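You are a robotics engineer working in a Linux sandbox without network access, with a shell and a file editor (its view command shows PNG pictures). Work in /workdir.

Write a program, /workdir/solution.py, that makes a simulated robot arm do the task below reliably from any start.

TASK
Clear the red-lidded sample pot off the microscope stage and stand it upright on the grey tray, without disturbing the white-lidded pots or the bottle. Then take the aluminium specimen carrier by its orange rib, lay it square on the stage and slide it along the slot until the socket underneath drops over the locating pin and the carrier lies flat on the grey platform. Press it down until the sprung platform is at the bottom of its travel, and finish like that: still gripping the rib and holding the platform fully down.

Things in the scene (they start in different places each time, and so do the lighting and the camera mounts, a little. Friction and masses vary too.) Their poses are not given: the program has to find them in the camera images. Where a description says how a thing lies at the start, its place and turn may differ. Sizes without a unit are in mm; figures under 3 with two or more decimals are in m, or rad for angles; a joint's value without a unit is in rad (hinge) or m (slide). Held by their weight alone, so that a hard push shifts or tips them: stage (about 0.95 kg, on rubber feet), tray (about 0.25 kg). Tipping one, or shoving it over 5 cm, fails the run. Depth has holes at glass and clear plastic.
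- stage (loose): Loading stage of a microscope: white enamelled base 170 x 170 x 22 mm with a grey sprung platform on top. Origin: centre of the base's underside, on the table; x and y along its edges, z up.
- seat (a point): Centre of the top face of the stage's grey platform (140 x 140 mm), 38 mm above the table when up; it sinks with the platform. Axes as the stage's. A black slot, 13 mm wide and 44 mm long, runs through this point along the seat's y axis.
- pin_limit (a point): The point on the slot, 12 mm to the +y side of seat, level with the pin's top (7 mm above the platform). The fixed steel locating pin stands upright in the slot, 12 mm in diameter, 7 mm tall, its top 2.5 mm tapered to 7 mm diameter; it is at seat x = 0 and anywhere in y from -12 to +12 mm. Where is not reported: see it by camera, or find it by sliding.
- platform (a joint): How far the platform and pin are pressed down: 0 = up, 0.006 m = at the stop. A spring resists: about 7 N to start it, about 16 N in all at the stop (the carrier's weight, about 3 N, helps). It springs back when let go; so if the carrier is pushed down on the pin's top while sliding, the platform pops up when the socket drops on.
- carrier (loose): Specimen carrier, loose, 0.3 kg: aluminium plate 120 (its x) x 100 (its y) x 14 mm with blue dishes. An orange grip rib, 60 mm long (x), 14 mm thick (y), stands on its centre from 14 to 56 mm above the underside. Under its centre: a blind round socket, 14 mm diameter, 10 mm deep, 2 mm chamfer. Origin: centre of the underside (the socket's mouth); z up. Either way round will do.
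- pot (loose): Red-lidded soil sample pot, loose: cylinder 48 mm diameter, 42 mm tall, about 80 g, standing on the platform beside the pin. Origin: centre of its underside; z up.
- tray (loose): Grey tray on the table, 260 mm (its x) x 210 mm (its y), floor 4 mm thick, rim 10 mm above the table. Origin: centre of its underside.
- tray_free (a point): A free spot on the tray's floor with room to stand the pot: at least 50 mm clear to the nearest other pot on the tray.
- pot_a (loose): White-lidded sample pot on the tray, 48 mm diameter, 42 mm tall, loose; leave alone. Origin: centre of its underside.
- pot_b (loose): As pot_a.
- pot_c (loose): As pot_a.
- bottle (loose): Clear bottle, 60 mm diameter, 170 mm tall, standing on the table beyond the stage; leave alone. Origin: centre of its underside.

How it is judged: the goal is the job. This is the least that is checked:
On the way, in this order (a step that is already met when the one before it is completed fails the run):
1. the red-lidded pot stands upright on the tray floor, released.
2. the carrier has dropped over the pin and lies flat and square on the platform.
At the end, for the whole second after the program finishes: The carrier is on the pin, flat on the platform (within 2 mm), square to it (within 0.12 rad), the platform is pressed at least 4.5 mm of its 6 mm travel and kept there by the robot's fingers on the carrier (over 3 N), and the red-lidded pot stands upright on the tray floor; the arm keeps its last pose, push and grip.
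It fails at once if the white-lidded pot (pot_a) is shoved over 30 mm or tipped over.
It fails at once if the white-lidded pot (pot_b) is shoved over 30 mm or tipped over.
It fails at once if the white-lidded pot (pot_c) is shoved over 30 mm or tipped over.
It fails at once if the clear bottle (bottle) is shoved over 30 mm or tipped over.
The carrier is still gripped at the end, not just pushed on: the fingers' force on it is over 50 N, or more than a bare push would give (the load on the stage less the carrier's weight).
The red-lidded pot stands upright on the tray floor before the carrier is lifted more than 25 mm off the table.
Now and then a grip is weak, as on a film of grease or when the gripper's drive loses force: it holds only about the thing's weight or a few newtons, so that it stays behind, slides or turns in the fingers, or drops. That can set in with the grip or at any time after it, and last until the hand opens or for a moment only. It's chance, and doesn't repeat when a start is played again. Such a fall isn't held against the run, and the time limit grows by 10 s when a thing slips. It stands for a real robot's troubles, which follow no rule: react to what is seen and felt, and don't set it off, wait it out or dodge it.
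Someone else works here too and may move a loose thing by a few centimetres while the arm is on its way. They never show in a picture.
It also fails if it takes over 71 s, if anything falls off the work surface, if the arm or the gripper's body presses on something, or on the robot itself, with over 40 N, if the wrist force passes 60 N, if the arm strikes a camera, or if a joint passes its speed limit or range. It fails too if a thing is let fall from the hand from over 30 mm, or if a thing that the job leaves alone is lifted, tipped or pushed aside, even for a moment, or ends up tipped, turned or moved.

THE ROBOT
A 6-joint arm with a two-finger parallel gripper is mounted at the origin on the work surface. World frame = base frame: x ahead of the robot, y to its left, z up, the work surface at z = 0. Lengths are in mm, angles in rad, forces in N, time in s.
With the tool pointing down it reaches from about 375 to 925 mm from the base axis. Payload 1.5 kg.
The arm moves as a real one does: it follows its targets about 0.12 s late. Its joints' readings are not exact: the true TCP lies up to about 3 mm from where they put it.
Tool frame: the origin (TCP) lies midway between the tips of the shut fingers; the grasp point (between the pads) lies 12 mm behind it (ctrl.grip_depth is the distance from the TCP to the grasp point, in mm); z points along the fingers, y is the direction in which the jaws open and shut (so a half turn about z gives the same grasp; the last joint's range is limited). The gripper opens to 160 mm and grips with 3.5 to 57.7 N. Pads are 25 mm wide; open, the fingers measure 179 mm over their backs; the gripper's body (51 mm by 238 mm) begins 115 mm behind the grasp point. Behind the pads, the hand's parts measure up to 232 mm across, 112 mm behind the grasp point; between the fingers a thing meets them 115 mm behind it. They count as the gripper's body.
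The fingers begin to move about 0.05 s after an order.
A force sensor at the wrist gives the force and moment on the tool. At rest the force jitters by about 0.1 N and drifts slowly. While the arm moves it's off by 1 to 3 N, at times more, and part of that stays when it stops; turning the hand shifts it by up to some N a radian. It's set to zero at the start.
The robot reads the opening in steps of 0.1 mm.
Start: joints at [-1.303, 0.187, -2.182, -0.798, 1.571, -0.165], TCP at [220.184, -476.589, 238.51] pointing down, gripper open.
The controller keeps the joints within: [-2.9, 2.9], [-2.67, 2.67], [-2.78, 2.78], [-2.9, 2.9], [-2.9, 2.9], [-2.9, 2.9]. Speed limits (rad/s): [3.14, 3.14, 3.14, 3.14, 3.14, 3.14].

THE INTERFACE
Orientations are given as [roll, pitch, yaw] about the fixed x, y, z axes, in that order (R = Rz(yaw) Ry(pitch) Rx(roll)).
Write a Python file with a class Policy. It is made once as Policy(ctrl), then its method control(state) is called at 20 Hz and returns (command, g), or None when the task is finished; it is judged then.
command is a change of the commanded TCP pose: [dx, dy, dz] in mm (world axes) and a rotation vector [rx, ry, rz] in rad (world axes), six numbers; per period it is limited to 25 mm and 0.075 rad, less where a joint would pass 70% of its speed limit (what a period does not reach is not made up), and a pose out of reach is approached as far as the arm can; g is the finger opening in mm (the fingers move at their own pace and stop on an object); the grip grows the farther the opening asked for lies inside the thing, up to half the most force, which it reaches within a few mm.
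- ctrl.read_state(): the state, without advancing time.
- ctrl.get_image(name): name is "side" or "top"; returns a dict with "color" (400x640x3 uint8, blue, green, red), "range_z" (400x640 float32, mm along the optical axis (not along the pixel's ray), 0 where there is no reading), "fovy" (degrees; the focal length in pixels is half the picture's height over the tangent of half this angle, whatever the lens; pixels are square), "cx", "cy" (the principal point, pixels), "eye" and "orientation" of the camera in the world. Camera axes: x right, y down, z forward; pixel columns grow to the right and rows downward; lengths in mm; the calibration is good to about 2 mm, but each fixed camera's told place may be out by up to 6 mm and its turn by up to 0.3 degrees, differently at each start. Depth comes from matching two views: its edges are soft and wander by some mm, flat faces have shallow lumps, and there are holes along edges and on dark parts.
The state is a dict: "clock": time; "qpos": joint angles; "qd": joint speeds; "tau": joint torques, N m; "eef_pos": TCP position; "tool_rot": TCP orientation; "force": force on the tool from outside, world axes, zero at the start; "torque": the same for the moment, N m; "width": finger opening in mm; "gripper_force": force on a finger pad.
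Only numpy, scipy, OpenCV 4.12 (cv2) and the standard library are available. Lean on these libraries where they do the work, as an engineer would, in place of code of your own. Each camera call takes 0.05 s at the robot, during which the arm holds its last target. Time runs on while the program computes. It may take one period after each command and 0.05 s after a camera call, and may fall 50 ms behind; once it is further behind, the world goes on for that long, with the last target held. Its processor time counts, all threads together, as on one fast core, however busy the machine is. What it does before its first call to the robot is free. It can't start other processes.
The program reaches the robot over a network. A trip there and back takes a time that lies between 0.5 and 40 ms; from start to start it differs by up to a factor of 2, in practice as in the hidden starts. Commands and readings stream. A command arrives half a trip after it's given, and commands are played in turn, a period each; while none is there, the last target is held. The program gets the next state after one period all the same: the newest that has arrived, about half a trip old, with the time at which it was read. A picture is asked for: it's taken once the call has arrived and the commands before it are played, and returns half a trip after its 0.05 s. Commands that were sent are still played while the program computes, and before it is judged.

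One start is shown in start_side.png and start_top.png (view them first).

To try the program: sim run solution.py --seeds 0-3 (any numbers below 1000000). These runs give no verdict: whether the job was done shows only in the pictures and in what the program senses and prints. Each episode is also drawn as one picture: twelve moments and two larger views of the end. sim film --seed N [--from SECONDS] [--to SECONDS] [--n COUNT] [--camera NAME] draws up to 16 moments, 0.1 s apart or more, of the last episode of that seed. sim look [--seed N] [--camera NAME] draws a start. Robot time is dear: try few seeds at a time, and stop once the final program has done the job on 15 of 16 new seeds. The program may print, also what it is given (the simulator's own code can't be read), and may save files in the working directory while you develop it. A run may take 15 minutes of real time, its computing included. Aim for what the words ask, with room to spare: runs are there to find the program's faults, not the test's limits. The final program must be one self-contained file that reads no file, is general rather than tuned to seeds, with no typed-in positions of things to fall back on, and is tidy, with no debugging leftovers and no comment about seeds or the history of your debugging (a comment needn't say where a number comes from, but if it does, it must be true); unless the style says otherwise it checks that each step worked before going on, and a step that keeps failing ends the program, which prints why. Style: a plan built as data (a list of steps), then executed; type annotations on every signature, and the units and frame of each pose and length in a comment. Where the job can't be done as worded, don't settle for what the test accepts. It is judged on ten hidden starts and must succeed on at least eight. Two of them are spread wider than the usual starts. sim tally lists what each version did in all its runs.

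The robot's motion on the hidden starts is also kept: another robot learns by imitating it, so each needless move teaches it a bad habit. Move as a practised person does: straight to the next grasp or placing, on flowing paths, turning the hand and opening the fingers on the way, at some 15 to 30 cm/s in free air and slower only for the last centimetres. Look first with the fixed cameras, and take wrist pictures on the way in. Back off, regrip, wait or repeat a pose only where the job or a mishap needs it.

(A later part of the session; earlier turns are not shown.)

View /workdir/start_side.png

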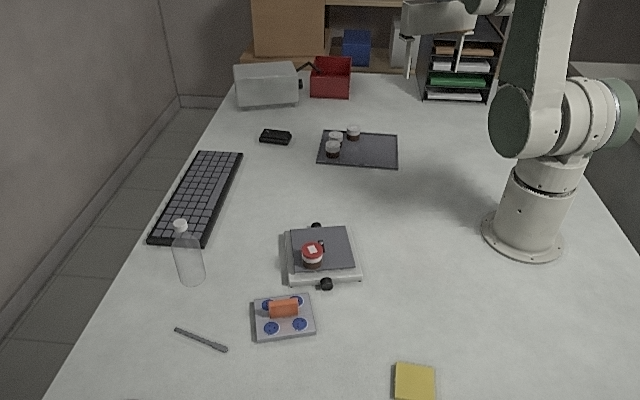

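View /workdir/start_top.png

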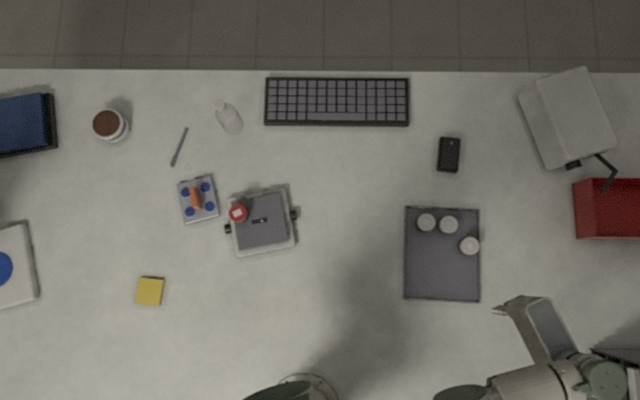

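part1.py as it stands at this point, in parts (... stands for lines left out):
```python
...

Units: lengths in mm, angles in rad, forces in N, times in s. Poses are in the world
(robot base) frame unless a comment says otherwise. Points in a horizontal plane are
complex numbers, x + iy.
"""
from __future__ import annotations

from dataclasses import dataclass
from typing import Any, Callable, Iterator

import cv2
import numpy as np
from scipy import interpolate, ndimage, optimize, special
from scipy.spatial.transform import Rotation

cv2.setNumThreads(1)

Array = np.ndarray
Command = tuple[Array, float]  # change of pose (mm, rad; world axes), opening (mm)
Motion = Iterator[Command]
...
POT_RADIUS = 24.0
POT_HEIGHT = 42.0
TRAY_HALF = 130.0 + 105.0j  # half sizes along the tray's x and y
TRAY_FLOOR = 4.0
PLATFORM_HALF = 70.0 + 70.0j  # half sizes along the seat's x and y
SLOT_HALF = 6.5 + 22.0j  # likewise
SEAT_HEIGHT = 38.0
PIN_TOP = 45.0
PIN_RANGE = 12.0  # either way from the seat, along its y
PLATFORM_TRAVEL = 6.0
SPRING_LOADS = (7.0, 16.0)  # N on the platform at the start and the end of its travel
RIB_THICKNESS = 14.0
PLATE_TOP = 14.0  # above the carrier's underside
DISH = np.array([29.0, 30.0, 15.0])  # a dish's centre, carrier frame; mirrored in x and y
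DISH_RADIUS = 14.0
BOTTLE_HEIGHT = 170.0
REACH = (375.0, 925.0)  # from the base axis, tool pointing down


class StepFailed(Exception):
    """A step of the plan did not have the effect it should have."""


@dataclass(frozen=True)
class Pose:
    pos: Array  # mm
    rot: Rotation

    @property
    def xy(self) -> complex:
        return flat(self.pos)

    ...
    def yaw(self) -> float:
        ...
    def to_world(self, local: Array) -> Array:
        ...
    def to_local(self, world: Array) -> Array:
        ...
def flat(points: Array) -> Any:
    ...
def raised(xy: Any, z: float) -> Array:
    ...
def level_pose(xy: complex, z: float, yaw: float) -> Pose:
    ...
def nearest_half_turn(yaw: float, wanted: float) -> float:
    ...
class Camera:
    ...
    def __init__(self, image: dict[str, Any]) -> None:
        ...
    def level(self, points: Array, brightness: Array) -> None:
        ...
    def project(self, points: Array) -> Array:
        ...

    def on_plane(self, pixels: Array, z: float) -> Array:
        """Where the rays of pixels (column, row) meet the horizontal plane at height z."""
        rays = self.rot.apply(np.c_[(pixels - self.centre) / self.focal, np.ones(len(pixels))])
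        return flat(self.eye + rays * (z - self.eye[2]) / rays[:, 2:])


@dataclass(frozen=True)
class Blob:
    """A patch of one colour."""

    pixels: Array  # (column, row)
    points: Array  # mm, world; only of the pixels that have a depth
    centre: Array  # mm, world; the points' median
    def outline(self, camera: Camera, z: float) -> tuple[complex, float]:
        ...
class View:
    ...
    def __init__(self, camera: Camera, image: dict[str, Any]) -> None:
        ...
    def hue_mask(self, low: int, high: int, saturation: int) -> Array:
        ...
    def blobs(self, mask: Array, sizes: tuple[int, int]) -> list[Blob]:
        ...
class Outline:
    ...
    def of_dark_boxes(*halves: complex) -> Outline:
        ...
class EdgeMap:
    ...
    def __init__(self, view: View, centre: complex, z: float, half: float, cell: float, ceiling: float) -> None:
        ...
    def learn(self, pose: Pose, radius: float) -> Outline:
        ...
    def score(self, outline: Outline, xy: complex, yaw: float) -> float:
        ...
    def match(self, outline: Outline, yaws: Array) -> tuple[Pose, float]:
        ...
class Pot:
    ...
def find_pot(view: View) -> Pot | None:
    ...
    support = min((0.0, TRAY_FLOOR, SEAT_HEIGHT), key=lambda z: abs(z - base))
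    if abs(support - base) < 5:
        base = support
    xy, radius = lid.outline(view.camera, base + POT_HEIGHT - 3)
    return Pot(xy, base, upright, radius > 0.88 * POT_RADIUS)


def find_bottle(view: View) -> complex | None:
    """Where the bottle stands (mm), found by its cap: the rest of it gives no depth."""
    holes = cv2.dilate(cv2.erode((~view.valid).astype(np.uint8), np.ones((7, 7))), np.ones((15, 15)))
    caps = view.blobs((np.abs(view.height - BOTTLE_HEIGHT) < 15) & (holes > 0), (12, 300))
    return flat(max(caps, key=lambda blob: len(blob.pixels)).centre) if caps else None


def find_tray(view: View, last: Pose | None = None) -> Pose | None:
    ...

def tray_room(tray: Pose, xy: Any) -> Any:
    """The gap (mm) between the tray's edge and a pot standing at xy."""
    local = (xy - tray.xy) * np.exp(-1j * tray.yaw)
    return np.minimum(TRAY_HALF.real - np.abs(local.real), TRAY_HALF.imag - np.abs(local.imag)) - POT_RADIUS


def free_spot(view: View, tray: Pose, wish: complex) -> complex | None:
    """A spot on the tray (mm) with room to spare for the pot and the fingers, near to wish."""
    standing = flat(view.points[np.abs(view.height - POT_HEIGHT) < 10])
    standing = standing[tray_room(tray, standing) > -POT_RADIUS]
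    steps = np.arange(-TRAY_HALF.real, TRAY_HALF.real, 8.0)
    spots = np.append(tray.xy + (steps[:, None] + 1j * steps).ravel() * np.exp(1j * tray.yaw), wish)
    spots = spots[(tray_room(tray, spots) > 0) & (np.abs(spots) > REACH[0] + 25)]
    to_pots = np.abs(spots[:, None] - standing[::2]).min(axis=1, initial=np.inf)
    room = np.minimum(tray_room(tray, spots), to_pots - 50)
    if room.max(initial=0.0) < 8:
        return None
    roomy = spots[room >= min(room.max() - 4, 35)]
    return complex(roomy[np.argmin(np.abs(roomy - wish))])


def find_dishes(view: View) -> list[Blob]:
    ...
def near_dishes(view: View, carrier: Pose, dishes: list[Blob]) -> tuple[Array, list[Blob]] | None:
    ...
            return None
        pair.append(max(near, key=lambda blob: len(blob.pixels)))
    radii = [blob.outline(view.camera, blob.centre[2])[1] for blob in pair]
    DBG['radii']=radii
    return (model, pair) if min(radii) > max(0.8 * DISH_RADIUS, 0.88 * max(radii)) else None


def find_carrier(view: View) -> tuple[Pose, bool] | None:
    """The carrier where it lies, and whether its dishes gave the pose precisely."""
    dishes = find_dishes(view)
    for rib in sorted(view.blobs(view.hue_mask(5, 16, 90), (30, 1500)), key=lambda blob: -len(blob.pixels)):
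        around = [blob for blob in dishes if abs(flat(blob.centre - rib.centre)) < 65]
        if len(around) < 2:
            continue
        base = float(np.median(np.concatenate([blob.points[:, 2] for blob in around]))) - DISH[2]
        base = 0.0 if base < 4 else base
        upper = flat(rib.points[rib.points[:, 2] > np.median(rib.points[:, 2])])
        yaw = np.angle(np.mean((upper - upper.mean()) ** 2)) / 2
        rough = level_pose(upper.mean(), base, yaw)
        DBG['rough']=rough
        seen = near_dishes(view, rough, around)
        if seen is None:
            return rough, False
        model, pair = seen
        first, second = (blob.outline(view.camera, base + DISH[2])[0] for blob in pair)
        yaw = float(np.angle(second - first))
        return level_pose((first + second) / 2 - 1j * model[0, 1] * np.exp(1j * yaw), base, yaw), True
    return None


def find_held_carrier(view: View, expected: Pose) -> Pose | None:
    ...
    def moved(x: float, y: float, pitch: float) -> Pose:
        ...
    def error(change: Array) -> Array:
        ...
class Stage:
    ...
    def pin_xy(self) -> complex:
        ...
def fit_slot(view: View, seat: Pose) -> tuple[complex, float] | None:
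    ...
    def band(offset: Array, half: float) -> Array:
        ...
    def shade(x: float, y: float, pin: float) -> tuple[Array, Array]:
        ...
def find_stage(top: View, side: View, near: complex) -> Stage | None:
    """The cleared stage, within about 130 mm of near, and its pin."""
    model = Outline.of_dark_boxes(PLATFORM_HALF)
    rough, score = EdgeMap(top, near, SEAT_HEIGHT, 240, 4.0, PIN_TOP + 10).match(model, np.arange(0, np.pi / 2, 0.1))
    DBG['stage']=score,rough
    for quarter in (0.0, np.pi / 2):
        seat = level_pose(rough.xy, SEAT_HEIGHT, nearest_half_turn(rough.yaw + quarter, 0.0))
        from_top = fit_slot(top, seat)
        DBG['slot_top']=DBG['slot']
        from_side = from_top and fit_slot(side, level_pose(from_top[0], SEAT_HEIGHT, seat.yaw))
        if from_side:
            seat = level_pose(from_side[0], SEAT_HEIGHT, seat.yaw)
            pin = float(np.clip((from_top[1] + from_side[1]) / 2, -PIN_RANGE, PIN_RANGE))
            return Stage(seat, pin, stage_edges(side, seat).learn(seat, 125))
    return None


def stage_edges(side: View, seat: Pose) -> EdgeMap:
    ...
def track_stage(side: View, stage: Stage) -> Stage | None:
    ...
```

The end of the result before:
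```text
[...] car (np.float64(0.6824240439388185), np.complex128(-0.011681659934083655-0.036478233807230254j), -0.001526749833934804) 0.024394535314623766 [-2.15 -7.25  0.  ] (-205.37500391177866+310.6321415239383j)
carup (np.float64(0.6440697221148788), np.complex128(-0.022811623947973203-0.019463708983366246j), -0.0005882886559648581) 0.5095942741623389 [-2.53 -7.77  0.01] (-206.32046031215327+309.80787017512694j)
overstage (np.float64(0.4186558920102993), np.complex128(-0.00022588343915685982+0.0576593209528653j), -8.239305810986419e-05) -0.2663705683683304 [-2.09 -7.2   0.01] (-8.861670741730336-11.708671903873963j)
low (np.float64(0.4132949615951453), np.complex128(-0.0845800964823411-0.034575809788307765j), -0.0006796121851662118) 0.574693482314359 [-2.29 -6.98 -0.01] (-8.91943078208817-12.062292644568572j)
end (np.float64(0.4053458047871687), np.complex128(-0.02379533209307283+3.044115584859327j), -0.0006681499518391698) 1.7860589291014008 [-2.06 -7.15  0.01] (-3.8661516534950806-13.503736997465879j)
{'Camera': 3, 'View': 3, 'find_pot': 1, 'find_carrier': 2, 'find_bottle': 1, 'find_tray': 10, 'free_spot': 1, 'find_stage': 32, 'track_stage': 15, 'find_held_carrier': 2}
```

```bash
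cd /workdir; python3 - <<'E'
s=open('part1.py').read()
a=s.index('@dataclass(frozen=True)\nclass Pot:'); b=s.index('def find_bottle')
s=s[:a]+'''def find_pot(view: View) -> Pose | None:
    """The red-lidded pot, if it stands upright with its whole lid in sight."""
    red = view.hue_mask(0, 4, 95) | view.hue_mask(170, 180, 95)
    for lid in view.blobs(cv2.morphologyEx(red.astype(np.uint8), cv2.MORPH_CLOSE, np.ones((3, 3))), (40, 700)):
        xy, _ = lid.outline(view.camera, lid.centre[2])
        col, row = np.round(view.camera.project(raised(xy, lid.centre[2]))).astype(int)
        middle = np.s_[row - 2:row + 3, col - 3:col + 4]
        heights = view.height[middle][view.valid[middle]]
        if len(heights) < 10:
            continue
        base = float(np.median(heights)) - POT_HEIGHT
        support = min((0.0, TRAY_FLOOR, SEAT_HEIGHT), key=lambda z: abs(z - base))
        base = support if abs(support - base) < 5 else base
        xy, radius = lid.outline(view.camera, base + POT_HEIGHT - 3)
        DBG['pot']=np.median(heights),radius
        if base >= 0 and 0.88 < radius / POT_RADIUS < 1.3:
            return level_pose(xy, base, 0.0)
    return None


'''+s[b:]
s=s.replace('''def free_spot(view: View, tray: Pose, wish: complex) -> complex | None:
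    """A spot on the tray (mm) with room to spare for the pot and the fingers, near to wish."""''','''def free_spot(view: View, tray: Pose, wish: complex, margin: float) -> complex | None:
    """The spot on the tray (mm) nearest to wish that leaves a margin (mm) round the pot and the fingers."""''').replace("room.max() - 4, 35)","room.max() - 4, margin)")
s=s.replace('''def find_carrier(view: View) -> tuple[Pose, bool] | None:
    """The carrier where it lies, and whether its dishes gave the pose precisely."""''','''def find_carrier(view: View) -> Pose | None:
    """The carrier where it lies: roughly by its rib, then precisely by its dishes if they show."""''').replace("return rough, False","return rough").replace("base, yaw), True","base, yaw)")
s=s.replace("yaw = np.angle(np.mean((upper - upper.mean()) ** 2)) / 2\n        rough = level_pose(upper.mean(), base, yaw)","yaw = np.angle(np.mean((upper - upper.mean()) ** 2)) / 2\n        rough = level_pose(upper.mean(), base, yaw)")
s=s.replace("pin = float(np.clip((from_top[1] + from_side[1]) / 2, -PIN_RANGE, PIN_RANGE))","pin = from_side[1]\n            DBG['pins']=from_top,from_side,rough")
s=s.replace('''class StepFailed(Exception):
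    """A step of the plan did not have the effect it should have."""
''','''class StepFailed(Exception):
    """A step of the plan did not have the effect it should have."""


class GripLost(StepFailed):
    """The thing in the hand has slipped or gone, and must be gripped anew."""
''')
s=s.replace("DBG={}\n","")
s=s.replace("from dataclasses import dataclass\nfrom typing import Any, Callable, Iterator","from collections import Counter, deque\nfrom dataclasses import dataclass\nfrom typing import Any, Callable, Generator, Iterator")
s=s.replace("interpolate, ","")
s=s.replace('''REACH = (375.0, 925.0)  # from the base axis, tool pointing down
''','''
# The robot.
PERIOD = 0.05  # s
REACH = (375.0, 925.0)  # mm from the base axis, tool pointing down
START_TCP = np.array([220.184, -476.589, 238.51])  # mm; the controller's first target
TOOL_FLIP = Rotation.from_rotvec([np.pi, 0.0, 0.0])  # tool frame <-> hand frame, whose z is up
UP = np.array([0.0, 0.0, 1.0])

# How to move.
CRUISE = 270.0  # mm/s
ACCELERATION = 750.0  # mm/s^2, along the path and across it
TURN_RATE = 1.1  # rad/s
CREEP = 16.0  # mm/s, at which contact is made
POT_GRIP = 17.0  # mm, TCP above the pot's underside
RIB_GRIP = 22.0  # mm, TCP above the carrier's underside
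FIRM_GRIP = 25.5  # N on a pad; a sound grip gives half of 57.7
SEARCH_LOAD = 9.0  # N on the stage while the socket finds the pin
PRESS_LOAD = 22.0  # N on the stage at the end
TRIES = 4  # failures of one step that end the program
''')
open('part1.py','w').write(s)
E
cat > part2.py <<'E'


# ---------------------------------------------------------------------------- moving


def rounded(corners: list[Array]) -> Array:
    """Closely spaced points (mm) along a polyline whose corners are cut by parabolas."""
    kept = [corners[0]]
    for corner in corners[1:-1]:
        if min(np.linalg.norm(corner - kept[-1]), np.linalg.norm(corner - corners[-1])) > 2:
            kept.append(corner)
    kept.append(corners[-1])
    t = np.linspace(0, 1, 60)[1:, None]
    path = [kept[0][None]]
    for before, corner, after in zip(kept, kept[1:], kept[2:]):
        entry, leave = (corner + (end - corner) * min(0.5, 90 / np.linalg.norm(end - corner)) for end in (before, after))
        path.append((1 - t) * path[-1][-1] + t * entry)
        path.append((1 - t) ** 2 * entry + 2 * t * (1 - t) * corner + t ** 2 * leave)
    path.append((1 - t) * path[-1][-1] + t * kept[-1])
    points = np.concatenate(path)
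    return points[np.r_[True, np.linalg.norm(np.diff(points, axis=0), axis=1) > 1e-6]]


def detours(start: complex, goal: complex, keep_out: list[tuple[complex, float]]) -> list[complex]:
    """Way points (mm) that bend a straight path round circles, given as (centre, radius) in mm."""
    found = []
    for centre, radius in keep_out:
        share = ((centre - start) / (goal - start)).real if abs(goal - start) > 50 else 0.0
        away = start + share * (goal - start) - centre
        if 0.1 < share < 0.9 and abs(away) < radius:
            found.append((share, centre + (radius + 10) * np.exp(1j * np.angle(away))))
    return [point for _, point in sorted(found, key=lambda item: item[0])]


class Arm:
    """Keeps the commanded pose of the hand and turns paths into one command per period.

    The hand frame has its origin at the TCP, z up the fingers and y along the jaws' travel.
    """

    def __init__(self, state: dict[str, Any]) -> None:
        self.state = state
        self.forces: deque[Array] = deque([state["force"]], maxlen=5)  # N, world axes
        self.target = level_pose(flat(START_TCP), START_TCP[2], self.hand.yaw)
        self.velocity = np.zeros(3)  # mm/s, as commanded
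        self.opening = float(state["width"])  # mm, as commanded

    def sense(self, state: dict[str, Any]) -> None:
        self.state = state
        self.forces.append(state["force"])

    @property
    def hand(self) -> Pose:
        """The measured pose."""
        return Pose(self.state["eef_pos"], Rotation.from_euler("xyz", self.state["tool_rot"]) * TOOL_FLIP)

    @property
    def steady_force(self) -> Array:
        return np.median(self.forces, axis=0)

    def command(self, pos: Array, rot: Rotation) -> Command:
        change = np.r_[pos - self.target.pos, (rot * self.target.rot.inv()).as_rotvec()]
        self.target, self.velocity = Pose(pos, rot), change[:3] / PERIOD
        return change, self.opening

    def drift(self, velocity: Array) -> Command:
        """One period at this velocity (mm/s)."""
        return self.command(self.target.pos + velocity * PERIOD, self.target.rot)

    def wait(self, seconds: float) -> Motion:
        for _ in range(round(seconds / PERIOD)):
            yield self.drift(np.zeros(3))

    def halt(self) -> Motion:
        """Come to rest quickly, without going any lower."""
        while np.linalg.norm(self.velocity) > 30:
            yield self.drift(0.6 * np.maximum(self.velocity, [-np.inf, -np.inf, 0.0]))
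        self.velocity = np.zeros(3)

    def glide(self, corners: list[Array], rot: Rotation, end_speed: float = 0.0, easing: float = np.inf) -> Motion:
        """Flow past the corners (mm) to the last of them, turning to rot on the way.

        The speed ends at end_speed (mm/s), and never exceeds that by more than easing (1/s)
        times the distance still to go.
        """
        points = rounded([self.target.pos, *corners])
        if len(points) < 3:
            return
        steps = np.diff(points, axis=0)
        lengths = np.linalg.norm(steps, axis=1)
        along = np.r_[0.0, np.cumsum(lengths)]
        bend = np.linalg.norm(np.diff(steps / lengths[:, None], axis=0), axis=1) / lengths[1:]
        first, turn = self.target.rot, (rot * self.target.rot.inv()).as_rotvec()
        fastest = min(CRUISE, TURN_RATE * along[-1] / (1.5 * np.linalg.norm(turn) + 1e-9))
        limit = np.minimum(np.sqrt(ACCELERATION / (bend + 1e-9)), end_speed + 8 + easing * (along[-1] - along[1:-1]))
        start_speed = max(0.0, self.velocity @ steps[0] / lengths[0])
        squared = np.minimum(np.r_[start_speed, limit, end_speed], fastest) ** 2
        gain = 2 * ACCELERATION * along
        squared = np.minimum(gain + np.minimum.accumulate(squared - gain),
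                             np.minimum.accumulate((squared + gain)[::-1])[::-1] - gain)
        speed = np.sqrt(np.maximum(squared, 1.0))
        times = np.r_[0.0, np.cumsum(2 * lengths / (speed[:-1] + speed[1:]))]
        for time in np.linspace(0, times[-1], int(np.ceil(times[-1] / PERIOD)) + 1)[1:]:
            share = np.interp(time, times, along) / along[-1]
            pos = np.array([np.interp(time, times, axis) for axis in points.T])
            yield self.command(pos, Rotation.from_rotvec(turn * share ** 2 * (3 - 2 * share)) * first)

    def come_down(self, goal: Pose, end_speed: float = 0.0) -> Motion:
        """Descend to goal, making up any sideways offset first; fails on meeting something."""
        height = self.target.pos[2] - goal.pos[2]
        aside = abs(goal.xy - self.target.xy)
        corner = goal.pos + UP * max(0.5 * height, height - 12) if aside > 3 else goal.pos + UP * height / 2
        free = self.steady_force
        for command in self.glide([corner, goal.pos], goal.rot, end_speed, easing=3.0):
            if self.state["force"][2] - free[2] > 7:
                raise StepFailed("met something on the way down")
            yield command

    def grips(self, size: float) -> bool:
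        """Whether the fingers stand on a thing of this size (mm)."""
        return abs(self.state["width"] - size) < 3.5

    def holding(self, size: float, motion: Motion) -> Motion:
        """Run a motion for as long as a thing of this size (mm) stays between the fingers."""
        for command in motion:
            if not self.grips(size):
                raise GripLost(f"the fingers closed to {self.state['width']:.1f} mm")
            yield command

    def close_on(self, size: float) -> Motion:
        self.opening = max(0.0, size - 20)
        for _ in range(round(1.0 / PERIOD)):
            yield self.drift(np.zeros(3))
            if self.grips(size) and self.state["gripper_force"] > FIRM_GRIP:
                return
        raise GripLost(f"no firm grip: {self.state['gripper_force']:.1f} N at {self.state['width']:.1f} mm")


# --------------------------------------------------------------------------- the job


class Job:
    """What is known of the scene, and the steps that act on it."""

    def __init__(self, ctrl: Any) -> None:
        self.ctrl = ctrl
        self.arm = Arm(ctrl.read_state())
        self.cameras: dict[str, Camera] = {}
        self.keep_out = [(0j, REACH[0] + 25)]  # circles for the TCP to avoid: centre, radius in mm
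        self.pot: Pose | None = None  # None: it has to be looked for
        self.carrier: Pose | None = None  # likewise
        self.stage: Stage | None = None  # likewise
        self.stage_near = 0j  # mm; where to look for the stage
        self.tray = level_pose(0j, 0.0, 0.0)
        self.spot = 0j  # mm, tray frame; where the pot is to stand
        self.grip = level_pose(0j, -RIB_GRIP, 0.0)  # the carrier in the hand frame
        self.hanging = np.zeros(3)  # N; the wrist force with the carrier hanging free

    # Looking

    def look(self, name: str) -> View:
        return View(self.cameras[name], self.ctrl.get_image(name))

    def survey(self) -> Motion:
        """Calibrate both cameras on the table and on each other, and find the things."""
        images = {name: self.ctrl.get_image(name) for name in ("top", "side")}
        self.cameras = {name: Camera(image) for name, image in images.items()}
        top, side = (View(self.cameras[name], image) for name, image in images.items())
        pairs = [(find(top), find(side)) for find in (find_pot, find_carrier)]
        gaps = [b.xy - a.xy for a, b in pairs if a and b and abs(b.xy - a.xy) < 25]
        shift = raised(np.mean(gaps or [0j]) / 2, 0.0)
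        self.cameras["top"].eye += shift
        self.cameras["side"].eye -= shift
        top, side = (View(self.cameras[name], image) for name, image in images.items())
        self.pot = find_pot(side) or find_pot(top)
        self.carrier = find_carrier(top) or find_carrier(side)
        tray = find_tray(top)
        if not (self.pot and self.carrier and tray):
            raise StepFailed("cannot see all of the pot, the carrier and the tray")
        spot = free_spot(top, tray, self.pot.xy, margin=35)
        if spot is None:
            raise StepFailed("no room on the tray")
        self.tray, self.spot, self.stage_near = tray, flat(tray.to_local(raised(spot, 0.0))), self.pot.xy
        bottle = find_bottle(top)
        if bottle is not None:
            self.keep_out.append((bottle, 130.0))
        yield from ()

    def stand_clear(self) -> Motion:
        """Draw the hand back and away from the side camera, out of both cameras' way."""
        xy = (REACH[0] + 40) * np.exp(1j * (np.angle(self.arm.target.xy) - 0.3))
        yield from self.travel(Pose(raised(xy, 170.0), self.arm.target.rot), 170.0)
        yield from self.arm.wait(0.15)

    def search(self, find: Callable[[View], Pose | None], opening: float) -> Generator[Command, None, Pose]:
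        """Let go (opening in mm), rise and look for a thing whose place is no longer known."""
        arm = self.arm
        arm.opening = opening
        yield from arm.wait(0.1)
        yield from arm.glide([raised(arm.target.xy, max(arm.target.pos[2], 170.0))], arm.target.rot)
        yield from arm.wait(0.15)
        found = find(self.look("side")) or find(self.look("top"))
        if found is None:
            yield from self.stand_clear()
            found = find(self.look("top")) or find(self.look("side"))
        if found is None:
            raise StepFailed("cannot see it standing anywhere within reach")
        return found

    # Moving about

    def travel(self, goal: Pose, apex: float, end_speed: float = 0.0, easing: float = np.inf) -> Motion:
        """Arch over to goal with the TCP at about apex (mm), arriving from above."""
        start = self.arm.target
        apex = goal.pos[2] + max(0.0, apex - goal.pos[2]) * min(1.0, abs(goal.xy - start.xy) / 150)
        over = [start.xy] if start.pos[2] < apex else []
        over += [*detours(start.xy, goal.xy, self.keep_out), goal.xy]
        yield from self.arm.glide([*raised(np.array(over), apex), goal.pos], goal.rot, end_speed, easing)

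    def pick(self, thing: Pose, find: Callable[[View], Pose | None], hand_for: Callable[[Pose], Pose],
             hover: float) -> Generator[Command, None, Pose]:
        """Bring the open hand round a thing, looking again from hover (mm) above it; returns its pose."""
        hand = hand_for(thing)
        above = Pose(hand.pos + UP * hover, hand.rot)
        yield from self.travel(above, above.pos[2] + 45, end_speed=70)
        seen = find(self.look("side")) or find(self.look("top"))
        DBG['pick']=seen and seen.pos-thing.pos
        if seen is None:
            raise StepFailed("it is no longer where it was")
        if np.linalg.norm(seen.pos - thing.pos) > 6 or abs(np.sin(seen.yaw - thing.yaw)) > 0.06:
            thing = seen
        yield from self.arm.come_down(hand_for(thing))
        return thing

    # The pot

    def pot_on_tray(self) -> bool:
        return self.pot is not None and self.pot.pos[2] <= TRAY_FLOOR and tray_room(self.tray, self.pot.xy) > 4

    def grip_pot(self) -> Motion:
        opening = 2 * POT_RADIUS + 44
        if self.pot is None:
            self.pot = yield from self.search(find_pot, opening)
        if self.pot_on_tray():
            return
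        pot, self.pot, self.arm.opening = self.pot, None, opening
        yield from self.pick(pot, find_pot, lambda at: level_pose(at.xy, at.pos[2] + POT_GRIP, np.angle(at.xy) / 2), 85)
        yield from self.arm.close_on(2 * POT_RADIUS)

    def place_pot(self) -> Motion:
        if self.pot_on_tray():
            return
        yield from self.arm.holding(2 * POT_RADIUS, self.lower_pot_onto_tray())
        self.arm.opening = 2 * POT_RADIUS + 26
        yield from self.arm.wait(PERIOD)

    def lower_pot_onto_tray(self) -> Motion:
        arm, rest = self.arm, TRAY_FLOOR + POT_GRIP  # mm; TCP height with the pot standing
        spot = flat(self.tray.to_world(raised(self.spot, 0.0)))
        yield from self.travel(Pose(raised(spot, rest + 58), arm.target.rot), rest + 88, end_speed=70)
        side = self.look("side")
        tray = find_tray(side, self.tray)
        DBG['traymove']=tray and (tray.xy-self.tray.xy,tray.yaw-self.tray.yaw)
        if tray and (abs(tray.xy - self.tray.xy) > 18 or abs(tray.yaw - self.tray.yaw) > 0.1):
            self.tray = tray
        spot = free_spot(side, self.tray, flat(self.tray.to_world(raised(self.spot, 0.0))), margin=15)
        if spot is None:
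            raise StepFailed("no room on the tray")
        yield from arm.come_down(Pose(raised(spot, rest + 3), arm.target.rot), CREEP)
        free = arm.steady_force[2]
        while arm.state["force"][2] - free < 2.0:
            if arm.target.pos[2] < rest - 10:
                raise StepFailed("the pot did not meet the tray")
            yield arm.drift(-UP * 0.75 * CREEP)
        DBG['touch']=arm.hand.pos[2]-rest
        yield arm.command(raised(arm.target.xy, arm.hand.pos[2]), arm.target.rot)

    def check_pot(self) -> Motion:
        top = self.look("top")
        self.pot = find_pot(top) or find_pot(self.look("side"))
        if not self.pot_on_tray():
            self.tray = find_tray(top, self.tray) or self.tray
        if not self.pot_on_tray():
            self.pot = self.carrier = None
            raise StepFailed("the pot is not upright on the tray")
        yield from ()

    # The carrier

    def find_pin(self) -> Motion:
        self.stage = find_stage(self.look("top"), self.look("side"), self.stage_near)
        if self.stage is None:
            yield from self.stand_clear()
            self.stage = find_stage(self.look("top"), self.look("side"), self.stage_near)
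        if self.stage is None:
            raise StepFailed("cannot make out the slot and the pin")
        self.stage_near = self.stage.seat.xy

    def reach_carrier(self) -> Motion:
        def hand_for(at: Pose) -> Pose:
            return level_pose(at.xy, at.pos[2] + RIB_GRIP, nearest_half_turn(at.yaw, np.angle(at.xy) / 2))

        opening = RIB_THICKNESS + 50
        if self.carrier is None:
            self.carrier = yield from self.search(find_carrier, opening)
        carrier, self.carrier = self.carrier, None
        for command in self.pick(carrier, find_carrier, hand_for, 85):
            yield command
E
echo
```

```bash
cd /workdir; python3 - <<'E'
s=open('part2.py').read()
s=s[:s.index('    def reach_carrier')]
s=s.replace('''        self.arm.opening = 2 * POT_RADIUS + 26
''','''        self.arm.opening = RIB_OPENING
''')
s=s.replace('''        opening = 2 * POT_RADIUS + 44
        if self.pot is None:
            self.pot = yield from self.search(find_pot, opening)''','''        def hand_for(pot: Pose) -> Pose:
            return level_pose(pot.xy, pot.pos[2] + POT_GRIP, np.angle(pot.xy) / 2)

        if self.pot is None:
            self.pot = yield from self.search(find_pot, POT_OPENING)''')
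s=s.replace('''        pot, self.pot, self.arm.opening = self.pot, None, opening
        yield from self.pick(pot, find_pot, lambda at: level_pose(at.xy, at.pos[2] + POT_GRIP, np.angle(at.xy) / 2), 85)
''','''        pot, self.pot, self.arm.opening = self.pot, None, POT_OPENING
        yield from self.pick(pot, find_pot, hand_for)
''')
s=s.replace('''    def pick(self, thing: Pose, find: Callable[[View], Pose | None], hand_for: Callable[[Pose], Pose],
             hover: float) -> Generator[Command, None, Pose]:
        """Bring the open hand round a thing, looking again from hover (mm) above it; returns its pose."""
        hand = hand_for(thing)
        above = Pose(hand.pos + UP * hover, hand.rot)''','''    def pick(self, thing: Pose, find: Callable[[View], Pose | None],
             hand_for: Callable[[Pose], Pose]) -> Generator[Command, None, Pose]:
        """Bring the open hand round a thing, looking again on the way down; returns the thing's pose."""
        hand = hand_for(thing)
        above = Pose(hand.pos + UP * 85, hand.rot)''')
s=s.replace('''        yield from arm.come_down(Pose(raised(spot, rest + 3), arm.target.rot), CREEP)
        free = arm.steady_force[2]
''','''        free = arm.steady_force[2]
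        try:
            yield from arm.come_down(Pose(raised(spot, rest + 3), arm.target.rot), CREEP)
            free = arm.steady_force[2]
        except StepFailed:
            if arm.hand.pos[2] > rest + POT_HEIGHT - POT_GRIP:  # too high for a pot that slid in the grip
                raise
''')
s+='''    def grip_carrier(self) -> Motion:
        def hand_for(carrier: Pose) -> Pose:
            yaw = nearest_half_turn(carrier.yaw, np.angle(carrier.xy) / 2)
            return level_pose(carrier.xy, carrier.pos[2] + RIB_GRIP, yaw)

        if self.carrier is None:
            self.carrier = yield from self.search(find_carrier, RIB_OPENING)
        carrier, self.carrier, self.arm.opening = self.carrier, None, RIB_OPENING
        carrier = yield from self.pick(carrier, find_carrier, hand_for)
        yield from self.arm.close_on(RIB_THICKNESS)
        self.grip = level_pose(0j, carrier.pos[2] - self.arm.hand.pos[2], 0.0)

    @property
    def held(self) -> Pose:
        """The carrier's pose, going by the hand's."""
        hand = self.arm.hand
        return Pose(hand.to_world(self.grip.pos), hand.rot * self.grip.rot)

    @property
    def load(self) -> float:
        """The carrier's force on the stage (N), its weight included."""
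        return float(self.arm.state["force"][2] - self.hanging[2])

    @property
    def ride_height(self) -> float:
        """The carrier's underside above the platform (mm): 7 on top of the pin, 0 when seated."""
        sunk = np.interp(self.load, SPRING_LOADS, (0.0, PLATFORM_TRAVEL))
        return float(self.held.pos[2] + sunk - SEAT_HEIGHT)

    def hand_over_pin(self, height: float) -> Pose:
        """The hand's pose that has the carrier level, square and over the pin at this height (mm)."""
        yaw = nearest_half_turn(self.stage.seat.yaw, np.angle(self.stage.pin_xy))
        rot = Rotation.from_rotvec(UP * yaw) * self.grip.rot.inv()
        return Pose(raised(self.stage.pin_xy, height) - rot.apply(self.grip.pos), rot)

    def carry(self) -> Motion:
        yield from self.arm.holding(RIB_THICKNESS, self.bring_over_pin())

    def bring_over_pin(self) -> Motion:
        """Carry to just above the pin, and line up by one picture of both carrier and stage."""
        arm = self.arm
        if arm.target.pos[2] < PIN_TOP + 10 + RIB_GRIP and abs(arm.target.xy - self.stage_near) < 150:
            yield from arm.glide([raised(arm.target.xy, PIN_TOP + 15 + RIB_GRIP)], arm.target.rot)
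        if self.stage is None:
            yield from self.stand_clear()
            yield from self.find_pin()
        above = self.hand_over_pin(PIN_TOP + 22)
        yield from self.travel(above, above.pos[2] + 22, end_speed=10, easing=7.0)
        yield from arm.wait(PERIOD)
        side = self.look("side")
        arm.sense(self.ctrl.read_state())
        self.stage, seen = track_stage(side, self.stage), find_held_carrier(side, self.held)
        if self.stage is None:
            raise StepFailed("the stage is no longer where it was")
        if seen is not None:
            self.grip = Pose(arm.hand.to_local(seen.pos), arm.hand.rot.inv() * seen.rot)
        DBG['grip']=seen and self.grip.pos
        yield from arm.come_down(self.hand_over_pin(PIN_TOP + 3), CREEP)
        self.hanging = arm.steady_force

    def bear_down(self, load: float, slide: complex | None = None) -> Command:
        """One period of pressing with this load (N), the carrier kept level.

        Sideways the hand slides at the velocity given (mm/s), or else yields to the pin's push.
        """
        arm = self.arm
        if self.held.pos[2] < SEAT_HEIGHT - PLATFORM_TRAVEL - 4.5:
            raise GripLost("the fingers are sliding down the rib")
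        if slide is None:
            push = flat(arm.state["force"] - self.hanging)
            slide = 1.5 * push * np.clip(1 - 0.7 / max(abs(push), 0.7), 0, 1) if self.load > 1.5 else 0j
        sink = CREEP if self.load < 1.5 else np.clip(0.8 * (load - self.load), -CREEP, CREEP)
        lean = np.cross(self.held.rot.apply(UP), UP)
        return arm.command(arm.target.pos + raised(slide, -sink) * PERIOD,
                           Rotation.from_rotvec(0.06 * lean) * arm.target.rot)

    def settle(self) -> Generator[Command, None, bool]:
        """Let the carrier down until it lies on the platform (True) or stays on the pin (False)."""
        heights: deque[float] = deque(maxlen=round(0.5 / PERIOD))
        for _ in range(round(4.0 / PERIOD)):
            yield self.bear_down(SEARCH_LOAD)
            if self.load > 4:
                heights.append(self.ride_height)
                if heights[-1] < 2.5:
                    return True
                if len(heights) == heights.maxlen and heights[0] - heights[-1] < 0.3:
                    return False
        raise StepFailed("the carrier did not come to rest on the stage")

    def slide_to(self, xy: complex) -> Generator[Command, None, bool]:
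        """Slide the hand to xy (mm) with the carrier on the pin's top; True if it starts to drop."""
        riding = self.ride_height
        while abs(gap := xy - self.arm.target.xy) > 0.1:
            yield self.bear_down(SEARCH_LOAD, gap / max(PERIOD, abs(gap) / CREEP))
            if self.load < 0.45 * SEARCH_LOAD or self.ride_height < riding - 1.2:
                return True
        return False

    def seat(self) -> Motion:
        yield from self.arm.holding(RIB_THICKNESS, self.drop_over_pin())

    def drop_over_pin(self) -> Motion:
        """Lay the carrier down; if it rides on the pin, slide it along the slot, then beside that line."""
        if (yield from self.settle()):
            return
        DBG['slide']=self.ride_height
        pin, start = self.stage.pin, self.arm.target.xy
        near, far = sorted((min(-PIN_RANGE - pin, -8), max(PIN_RANGE - pin, 8)), key=abs)
        strokes = [(0, near), (0, far), (6, far), (6, near), (-6, near), (-6, far)]  # mm from start, seat axes
        for x, y in strokes:
            while (yield from self.slide_to(start + complex(x, y) * np.exp(1j * self.stage.seat.yaw))):
                if (yield from self.settle()):
                    return
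        self.stage = None
        raise StepFailed("the socket did not find the pin")

    def press(self) -> Motion:
        """Press the platform to its stop, then check grip, load and the carrier's place."""
        arm = self.arm
        for _ in range(round(5.0 / PERIOD)):
            yield self.bear_down(PRESS_LOAD)
            if abs(self.load - PRESS_LOAD) < 1.5:
                break
        yield from arm.wait(0.1)
        seen = find_held_carrier(self.look("side"), self.held)
        arm.sense(self.ctrl.read_state())
        DBG['end']=seen and (seen.pos[2],(seen.xy-self.stage.pin_xy)*np.exp(-1j*self.stage.seat.yaw)),self.load,self.held.pos[2]
        if not arm.grips(RIB_THICKNESS) or arm.state["gripper_force"] < FIRM_GRIP:
            raise GripLost("the grip has weakened")
        if self.load < SPRING_LOADS[1] + 2:
            raise GripLost(f"the grip bears only {self.load:.1f} N")
        if seen is not None and abs(seen.pos[2] - self.held.pos[2]) > 1:
            raise GripLost("the carrier has slid in the grip")
        if self.held.pos[2] > SEAT_HEIGHT - PLATFORM_TRAVEL + 3.5:
            raise StepFailed("the carrier is not flat on the platform")


# -------------------------------------------------------------------------- the plan


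@dataclass(frozen=True)
class Step:
    name: str
    action: Callable[[Job], Motion]
    after_failure: str | None = None  # the step to go back to; None: this one again
    after_slip: str | None = None  # likewise, when the grip was lost


PLAN = [
    Step("survey", Job.survey),
    Step("grip pot", Job.grip_pot),
    Step("stand pot on tray", Job.place_pot, after_slip="grip pot"),
    Step("find pin", Job.find_pin),
    Step("grip carrier", Job.grip_carrier),
    Step("check pot", Job.check_pot, after_failure="grip pot"),
    Step("carry over pin", Job.carry, after_slip="grip carrier"),
    Step("seat on pin", Job.seat, after_failure="carry over pin", after_slip="grip carrier"),
    Step("press", Job.press, after_failure="carry over pin", after_slip="grip carrier"),
]


def execute(plan: list[Step], job: Job) -> Motion:
    """Run the steps in turn, going back as the plan says when one fails."""
    names = [step.name for step in plan]
    failures: Counter[str] = Counter()
    index = 0
    while index < len(plan):
        step = plan[index]
        try:
            yield from step.action(job)
            index += 1
            DBG['log'](step.name,job)
        except StepFailed as failure:
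            failures[step.name] += 1
            DBG['log']('FAIL '+step.name,job)
            print(f"{job.arm.state['clock']:.1f} s, '{step.name}' failed: {failure}")
            yield from job.arm.halt()
            if failures[step.name] >= TRIES:
                print(f"Giving up: '{step.name}' failed {TRIES} times.")
                return
            back = step.after_slip if isinstance(failure, GripLost) else step.after_failure
            index = names.index(back or step.name)
    print(f"Done: the carrier is on the pin, held down with {job.load:.0f} N.")


class Policy:
    def __init__(self, ctrl: Any) -> None:
        self.job = Job(ctrl)
        self.commands = execute(PLAN, self.job)

    def control(self, state: dict[str, Any]) -> Command | None:
        self.job.arm.sense(state)
        return next(self.commands, None)
'''
open('part2.py','w').write(s)
s=open('part1.py').read()
s=s.replace('''FIRM_GRIP =''','''POT_OPENING = 92.0  # mm, on the way to the pot
RIB_OPENING = 70.0  # mm, on leaving the pot and on the way to the rib
FIRM_GRIP =''')
open('work.py','w').write(s+open('part2.py').read())
E
cat > tail.py <<'E'


# ---- development harness
import pickle, os, time as _t
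np.set_printoptions(suppress=True, linewidth=200, precision=2)
DBG = {}
def _fmt(v):
    if isinstance(v,Pose): return f"P{v.pos}{v.yaw:.3f}"
    if isinstance(v,(tuple,list)): return '('+' '.join(map(_fmt,v))+')'
    if isinstance(v,(float,complex,np.floating,np.complexfloating)): return f"{v:.2f}"
    return str(v)
def _log(name,job):
    print(f"  {job.arm.state['clock']:.2f} {name}: "+' '.join(f"{k}={_fmt(DBG.pop(k))}" for k in list(DBG) if k not in('log','rough','slot_top')), f"ride={job.ride_height:.1f}" if 'seat' in name else '')
DBG['log']=_log
class _Ctrl:
    def __init__(s,c): s.c=c; s.ims=[]; s.t=0
    def read_state(s): return s.c.read_state()
    def get_image(s,n):
        im=s.c.get_image(n); s.ims.append((s.t,n,im)); return im
_P=Policy
class Policy(_P):
    def __init__(s,ctrl):
        s.w=_Ctrl(ctrl); s.log=[]; super().__init__(s.w)
    def control(s,st):
        s.w.t=st['clock']; r=super().control(st); r=HOOK(s,st,r); s.log.append((st,s.job.arm.target.pos,s.job.arm.opening,s.job.hanging))
        if r is None:
            os.makedirs('runs',exist_ok=True); k=len(os.listdir('runs')); print('  saved',k); pickle.dump((s.log,s.w.ims),open(f'runs/{k}.pkl','wb'))
        return r
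def HOOK(s,st,r): return r
E
cat > mk.sh <<'E'
cat work.py tail.py $1 > dev.py
grep -v 'DBG\[' work.py > solution.py
E
sh mk.sh; sim run dev.py --seeds 0-1
```

```text
seed 0: ran (22.25 s, 0.12 s of it while the program computed)
  peaks (forces smoothed over 0.04 s; joint_speed as a share of its limit): {'wrist_N': 17.86, 'joint_speed': 0.34}
  printed:
      0.00 survey: pot=(80.65 25.36) radii=(12.27 12.88) tray=0.80 
      4.78 grip pot: pot=(80.83 25.34) pick=[ 0.16 -0.38  0.  ] 
      8.83 stand pot on tray: tray=0.62 traymove=(1.83-15.43j 0.01) touch=0.50 
      8.83 find pin: stage=(0.69 P[ 660.93 -106.02   38.  ]1.330) slot=[  0.8  -0.5   4.4  99.4  66.4 123.1  11. ] pins=((660.82-104.18j 1.83) (661.52-104.82j 4.38) P[ 660.93 -106.02   38.  ]1.330) 
      13.84 grip carrier: radii=(14.38 14.08) pick=[-0.91 -2.65  0.  ] 
      13.84 check pot: pot=(46.33 24.09) 
      16.89 carry over pin: track=(0.44 0.13+0.06j 0.00) radii=(12.33 13.58) rise=1.50 change=[-0.5  -6.65 -0.01] grip=[  0.91  -6.56 -22.22] 
      19.59 seat on pin: slide=6.36 ride=-0.2
      20.95 press: radii=(12.04 13.66) rise=0.42 change=[0.12 0.9  0.  ] end=((31.76 1.01-6.15j) 19.52 31.76) 
    Done: the carrier is on the pin, held down with 20 N.
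      saved 0
seed 1: ran (26.64 s, 0.11 s of it while the program computed)
  peaks (forces smoothed over 0.04 s; joint_speed as a share of its limit): {'wrist_N': 19.46, 'joint_speed': 0.23}
  printed:
      0.00 survey: pot=(79.55 25.21) radii=(13.76 14.21) tray=0.88 
      5.18 grip pot: pot=(80.16 25.20) pick=[0.18 0.24 0.  ] 
      9.29 stand pot on tray: tray=0.70 traymove=(0.44+7.84j 0.03) touch=-0.43 
      9.29 find pin: stage=(0.75 P[600.04 132.75  38.  ]0.223) slot=[  0.3   0.4   4.7  91.5  65.9 159.5  10.2] pins=((598.82+135.30j 1.74) (599.02+135.72j 4.72) P[600.04 132.75  38.  ]0.223) 
      14.82 grip carrier: radii=(14.96 15.07) pick=[ 0.55 -2.44  0.  ] 
      14.82 check pot: pot=(43.99 24.19) 
      15.33 FAIL carry over pin:  
    15.3 s, 'carry over pin' failed: the fingers closed to 6.3 mm
      18.85 grip carrier: radii=(15.00 14.89) pick=[-0.03  0.06  0.  ] 
      18.85 check pot: pot=(45.68 24.23) 
      21.52 carry over pin: track=(0.39 -0.05+0.02j -0.00) radii=(14.62 14.78) rise=1.40 change=[-0.18 -2.26  0.  ] grip=[ -0.64  -2.17 -15.51] 
      24.12 seat on pin: slide=7.20 ride=0.5
      25.34 press: radii=(14.10 14.79) rise=0.33 change=[ 0.28  1.2  -0.02] end=((32.30 0.86-5.49j) 22.54 32.30) 
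    Done: the carrier is on the pin, held down with 23 N.
      saved 1
seed 0 drawn, picture: /workdir/pics/film_11_0.png
seed 1 drawn, picture: /workdir/pics/film_11_1.png
2 run
```

```bash
cd /workdir; cat > pl.py <<'E'
import pickle,sys,numpy as np,cv2
np.set_printoptions(suppress=True,linewidth=170,precision=1)
log,ims=pickle.load(open(f'runs/{sys.argv[1]}.pkl','rb'))
t=np.array([l[0]['clock'] for l in log]); P=np.array([l[0]['eef_pos'] for l in log]); C=np.array([l[1] for l in log]); F=np.array([l[0]['force'] for l in log])
if len(sys.argv)>2:
    for i in np.flatnonzero((t>float(sys.argv[2]))&(t<float(sys.argv[3])))[::int(sys.argv[4]) if len(sys.argv)>4 else 1]: print(f'{t[i]:.2f}',C[i],P[i],F[i],round(log[i][0]['width'],1),round(log[i][0]['gripper_force'],1))
v=np.r_[0,np.linalg.norm(np.diff(P,axis=0),axis=1)/np.maximum(np.diff(t),1e-3)]
im=np.full((800,1500,3),255,'u1')
def pl(y,s,y0,c): cv2.polylines(im,[np.c_[t/t[-1]*1490,y0-y*s].astype('i4')],False,c,1,cv2.LINE_AA)
for s in range(int(t[-1])+1): x=int(s/t[-1]*1490); cv2.line(im,(x,0),(x,800),(225,)*3); cv2.putText(im,str(s),(x,795),0,.4,0)
pl(v,1,310,(0,0,0)); pl(0*v,1,310,(150,)*3); pl(P[:,2],1,560,(255,0,0)); pl(np.array([l[0]['width'] for l in log]),1,560,(0,150,0))
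for k,c in enumerate([(0,0,255),(0,160,0),(255,0,0)]): pl(F[:,k],6,720,c)
cv2.imwrite('p.png',im)
E
python3 pl.py 1 14.4 19 2
```

View /workdir/p.png

View /workdir/pics/film_11_1.png

```text
14.42 [507.6 404.6  22. ] [507.8 404.7  23.1] [ 0.1  1.1 -0.3] 69.9 0.0
14.52 [507.6 404.6  22. ] [507.7 404.7  22.3] [ 0.1  1.3 -0.2] 66.7 0.0
14.62 [507.6 404.6  22. ] [507.7 404.7  22.1] [ 0.3  1.3 -0.2] 49.6 0.0
14.72 [507.6 404.6  22. ] [507.8 404.7  22.2] [0.3 1.2 0. ] 29.7 0.0
14.82 [507.6 404.6  23. ] [507.6 404.7  22.1] [-2.2  2.4  1.7] 13.9 28.8
14.98 [507.6 404.6  30.4] [507.6 404.7  22.1] [ 0.6  0.7 -0.1] 13.9 28.8
15.08 [507.6 404.6  45.1] [506.4 404.   23. ] [ 0.4  0.6 -4. ] 13.9 26.2
15.18 [507.6 404.6  65.4] [506.  403.8  32.5] [ 0.2  1.  -4.4] 13.9 26.2
15.28 [508.6 401.8  81.4] [507.  404.1  50.6] [ 0.2  1.3 -3.3] 13.7 26.2
15.38 [511.2 394.4  94.2] [509.2 405.8  72.7] [1.2 1.2 1.3] 2.3 0.0
15.48 [511.6 393.1  96.5] [511.3 403.8  87.8] [0.5 1.1 2.3] 0.5 0.0
15.58 [511.6 393.1  96.5] [510.9 399.3  90.8] [0.2 0.5 0.1] 0.5 0.0
15.68 [511.6 393.1 100.1] [509.7 397.   89.4] [ 0.3  1.3 -0.6] 11.5 0.0
15.78 [511.6 393.1 110.5] [509.2 396.5  89.3] [ 0.6  1.6 -0.8] 30.7 0.0
15.88 [511.6 393.1 127.8] [507.5 395.4  93. ] [ 0.   1.  -1.8] 50.9 0.0
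15.98 [511.6 393.1 148.2] [508.2 395.7 106.7] [ 0.5  0.9 -1. ] 66.9 0.0
16.08 [511.6 393.1 162.1] [509.1 396.3 126.7] [-0.1  0.2 -1.1] 69.6 0.0
16.18 [511.6 393.1 168.9] [510.7 397.4 147.4] [-0.3  1.8  1.3] 69.9 0.0
16.28 [511.6 393.1 170. ] [511.2 397.6 160.3] [0.5 1.3 0.9] 69.9 0.0
16.38 [511.6 393.1 170. ] [510.8 397.3 164.3] [0.5 0.9 0.8] 69.9 0.0
16.54 [511.3 393.7 166.5] [509.5 396.5 162.7] [0.3 1.4 0. ] 69.9 0.0
16.64 [510.6 395.5 156.2] [509.8 396.7 162.1] [0.4 1.  0.4] 69.9 0.0
16.74 [509.3 398.5 139. ] [511.9 398.1 158.4] [1.  1.4 1.8] 69.9 0.0
16.84 [508.1 401.4 121.9] [511.1 400.2 145.7] [1.  1.3 0.5] 69.9 0.0
16.94 [507.4 403.1 111.6] [508.5 402.5 126.3] [0.8 1.2 0.6] 69.9 0.0
17.04 [507.2 403.5 107. ] [505.7 404.  109.1] [ 0.1  1.2 -1.5] 69.9 0.0
17.20 [507.2 403.5  99.3] [505.6 406.3  99.5] [ 0.4  1.6 -1. ] 69.9 0.0
17.30 [507.2 403.5  84.2] [507.7 408.   99.8] [0.5 1.1 1.3] 69.9 0.0
17.40 [507.2 403.5  67.5] [508.7 408.8  91.7] [0.6 0.7 1.5] 69.9 0.0
17.50 [507.2 403.5  55.1] [507.  407.7  73.4] [ 0.7  1.2 -0.7] 69.9 0.0
17.60 [507.2 403.5  45.9] [505.5 406.7  56.1] [ 0.1  1.1 -0.7] 69.9 0.0
17.70 [507.2 403.5  39. ] [505.2 406.5  44.3] [ 0.7  1.9 -0.9] 69.9 0.0
17.80 [507.2 403.5  34. ] [505.3 406.6  36.2] [ 0.1  1.2 -0.3] 69.9 0.0
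17.90 [507.2 403.5  30.2] [506.  407.   30.9] [ 0.7  1.3 -0.1] 69.9 0.0
18.00 [507.2 403.5  27.4] [506.1 407.3  26.5] [0.3 1.2 0.1] 69.9 0.0
18.10 [507.2 403.5  25.3] [506.1 407.4  23.1] [ 0.8  1.1 -0.1] 69.9 0.0
18.20 [507.2 403.5  23.8] [506.1 407.4  20.5] [0.7 1.  0.2] 69.9 0.0
18.30 [507.2 403.5  22.6] [506.1 407.4  18.6] [ 0.7  1.2 -0.1] 69.9 0.0
18.40 [507.2 403.5  22. ] [506.1 407.3  17.1] [ 0.6  1.  -0. ] 69.9 0.0
18.50 [507.2 403.5  22. ] [506.  407.3  16. ] [0.1 1.1 0.1] 69.9 0.0
18.60 [507.2 403.5  22. ] [505.9 407.2  15.5] [ 0.2  1.1 -0.2] 59.0 0.0
18.70 [507.2 403.5  22. ] [506.  407.3  15.6] [0.5 1.2 0.1] 39.8 0.0
18.80 [507.2 403.5  22. ] [506.1 407.1  15.5] [-2.2  0.5  2.5] 19.7 1.9
18.97 [507.2 403.5  25.7] [505.8 407.5  15.5] [-0.2  1.1  0.1] 13.9 28.8
```

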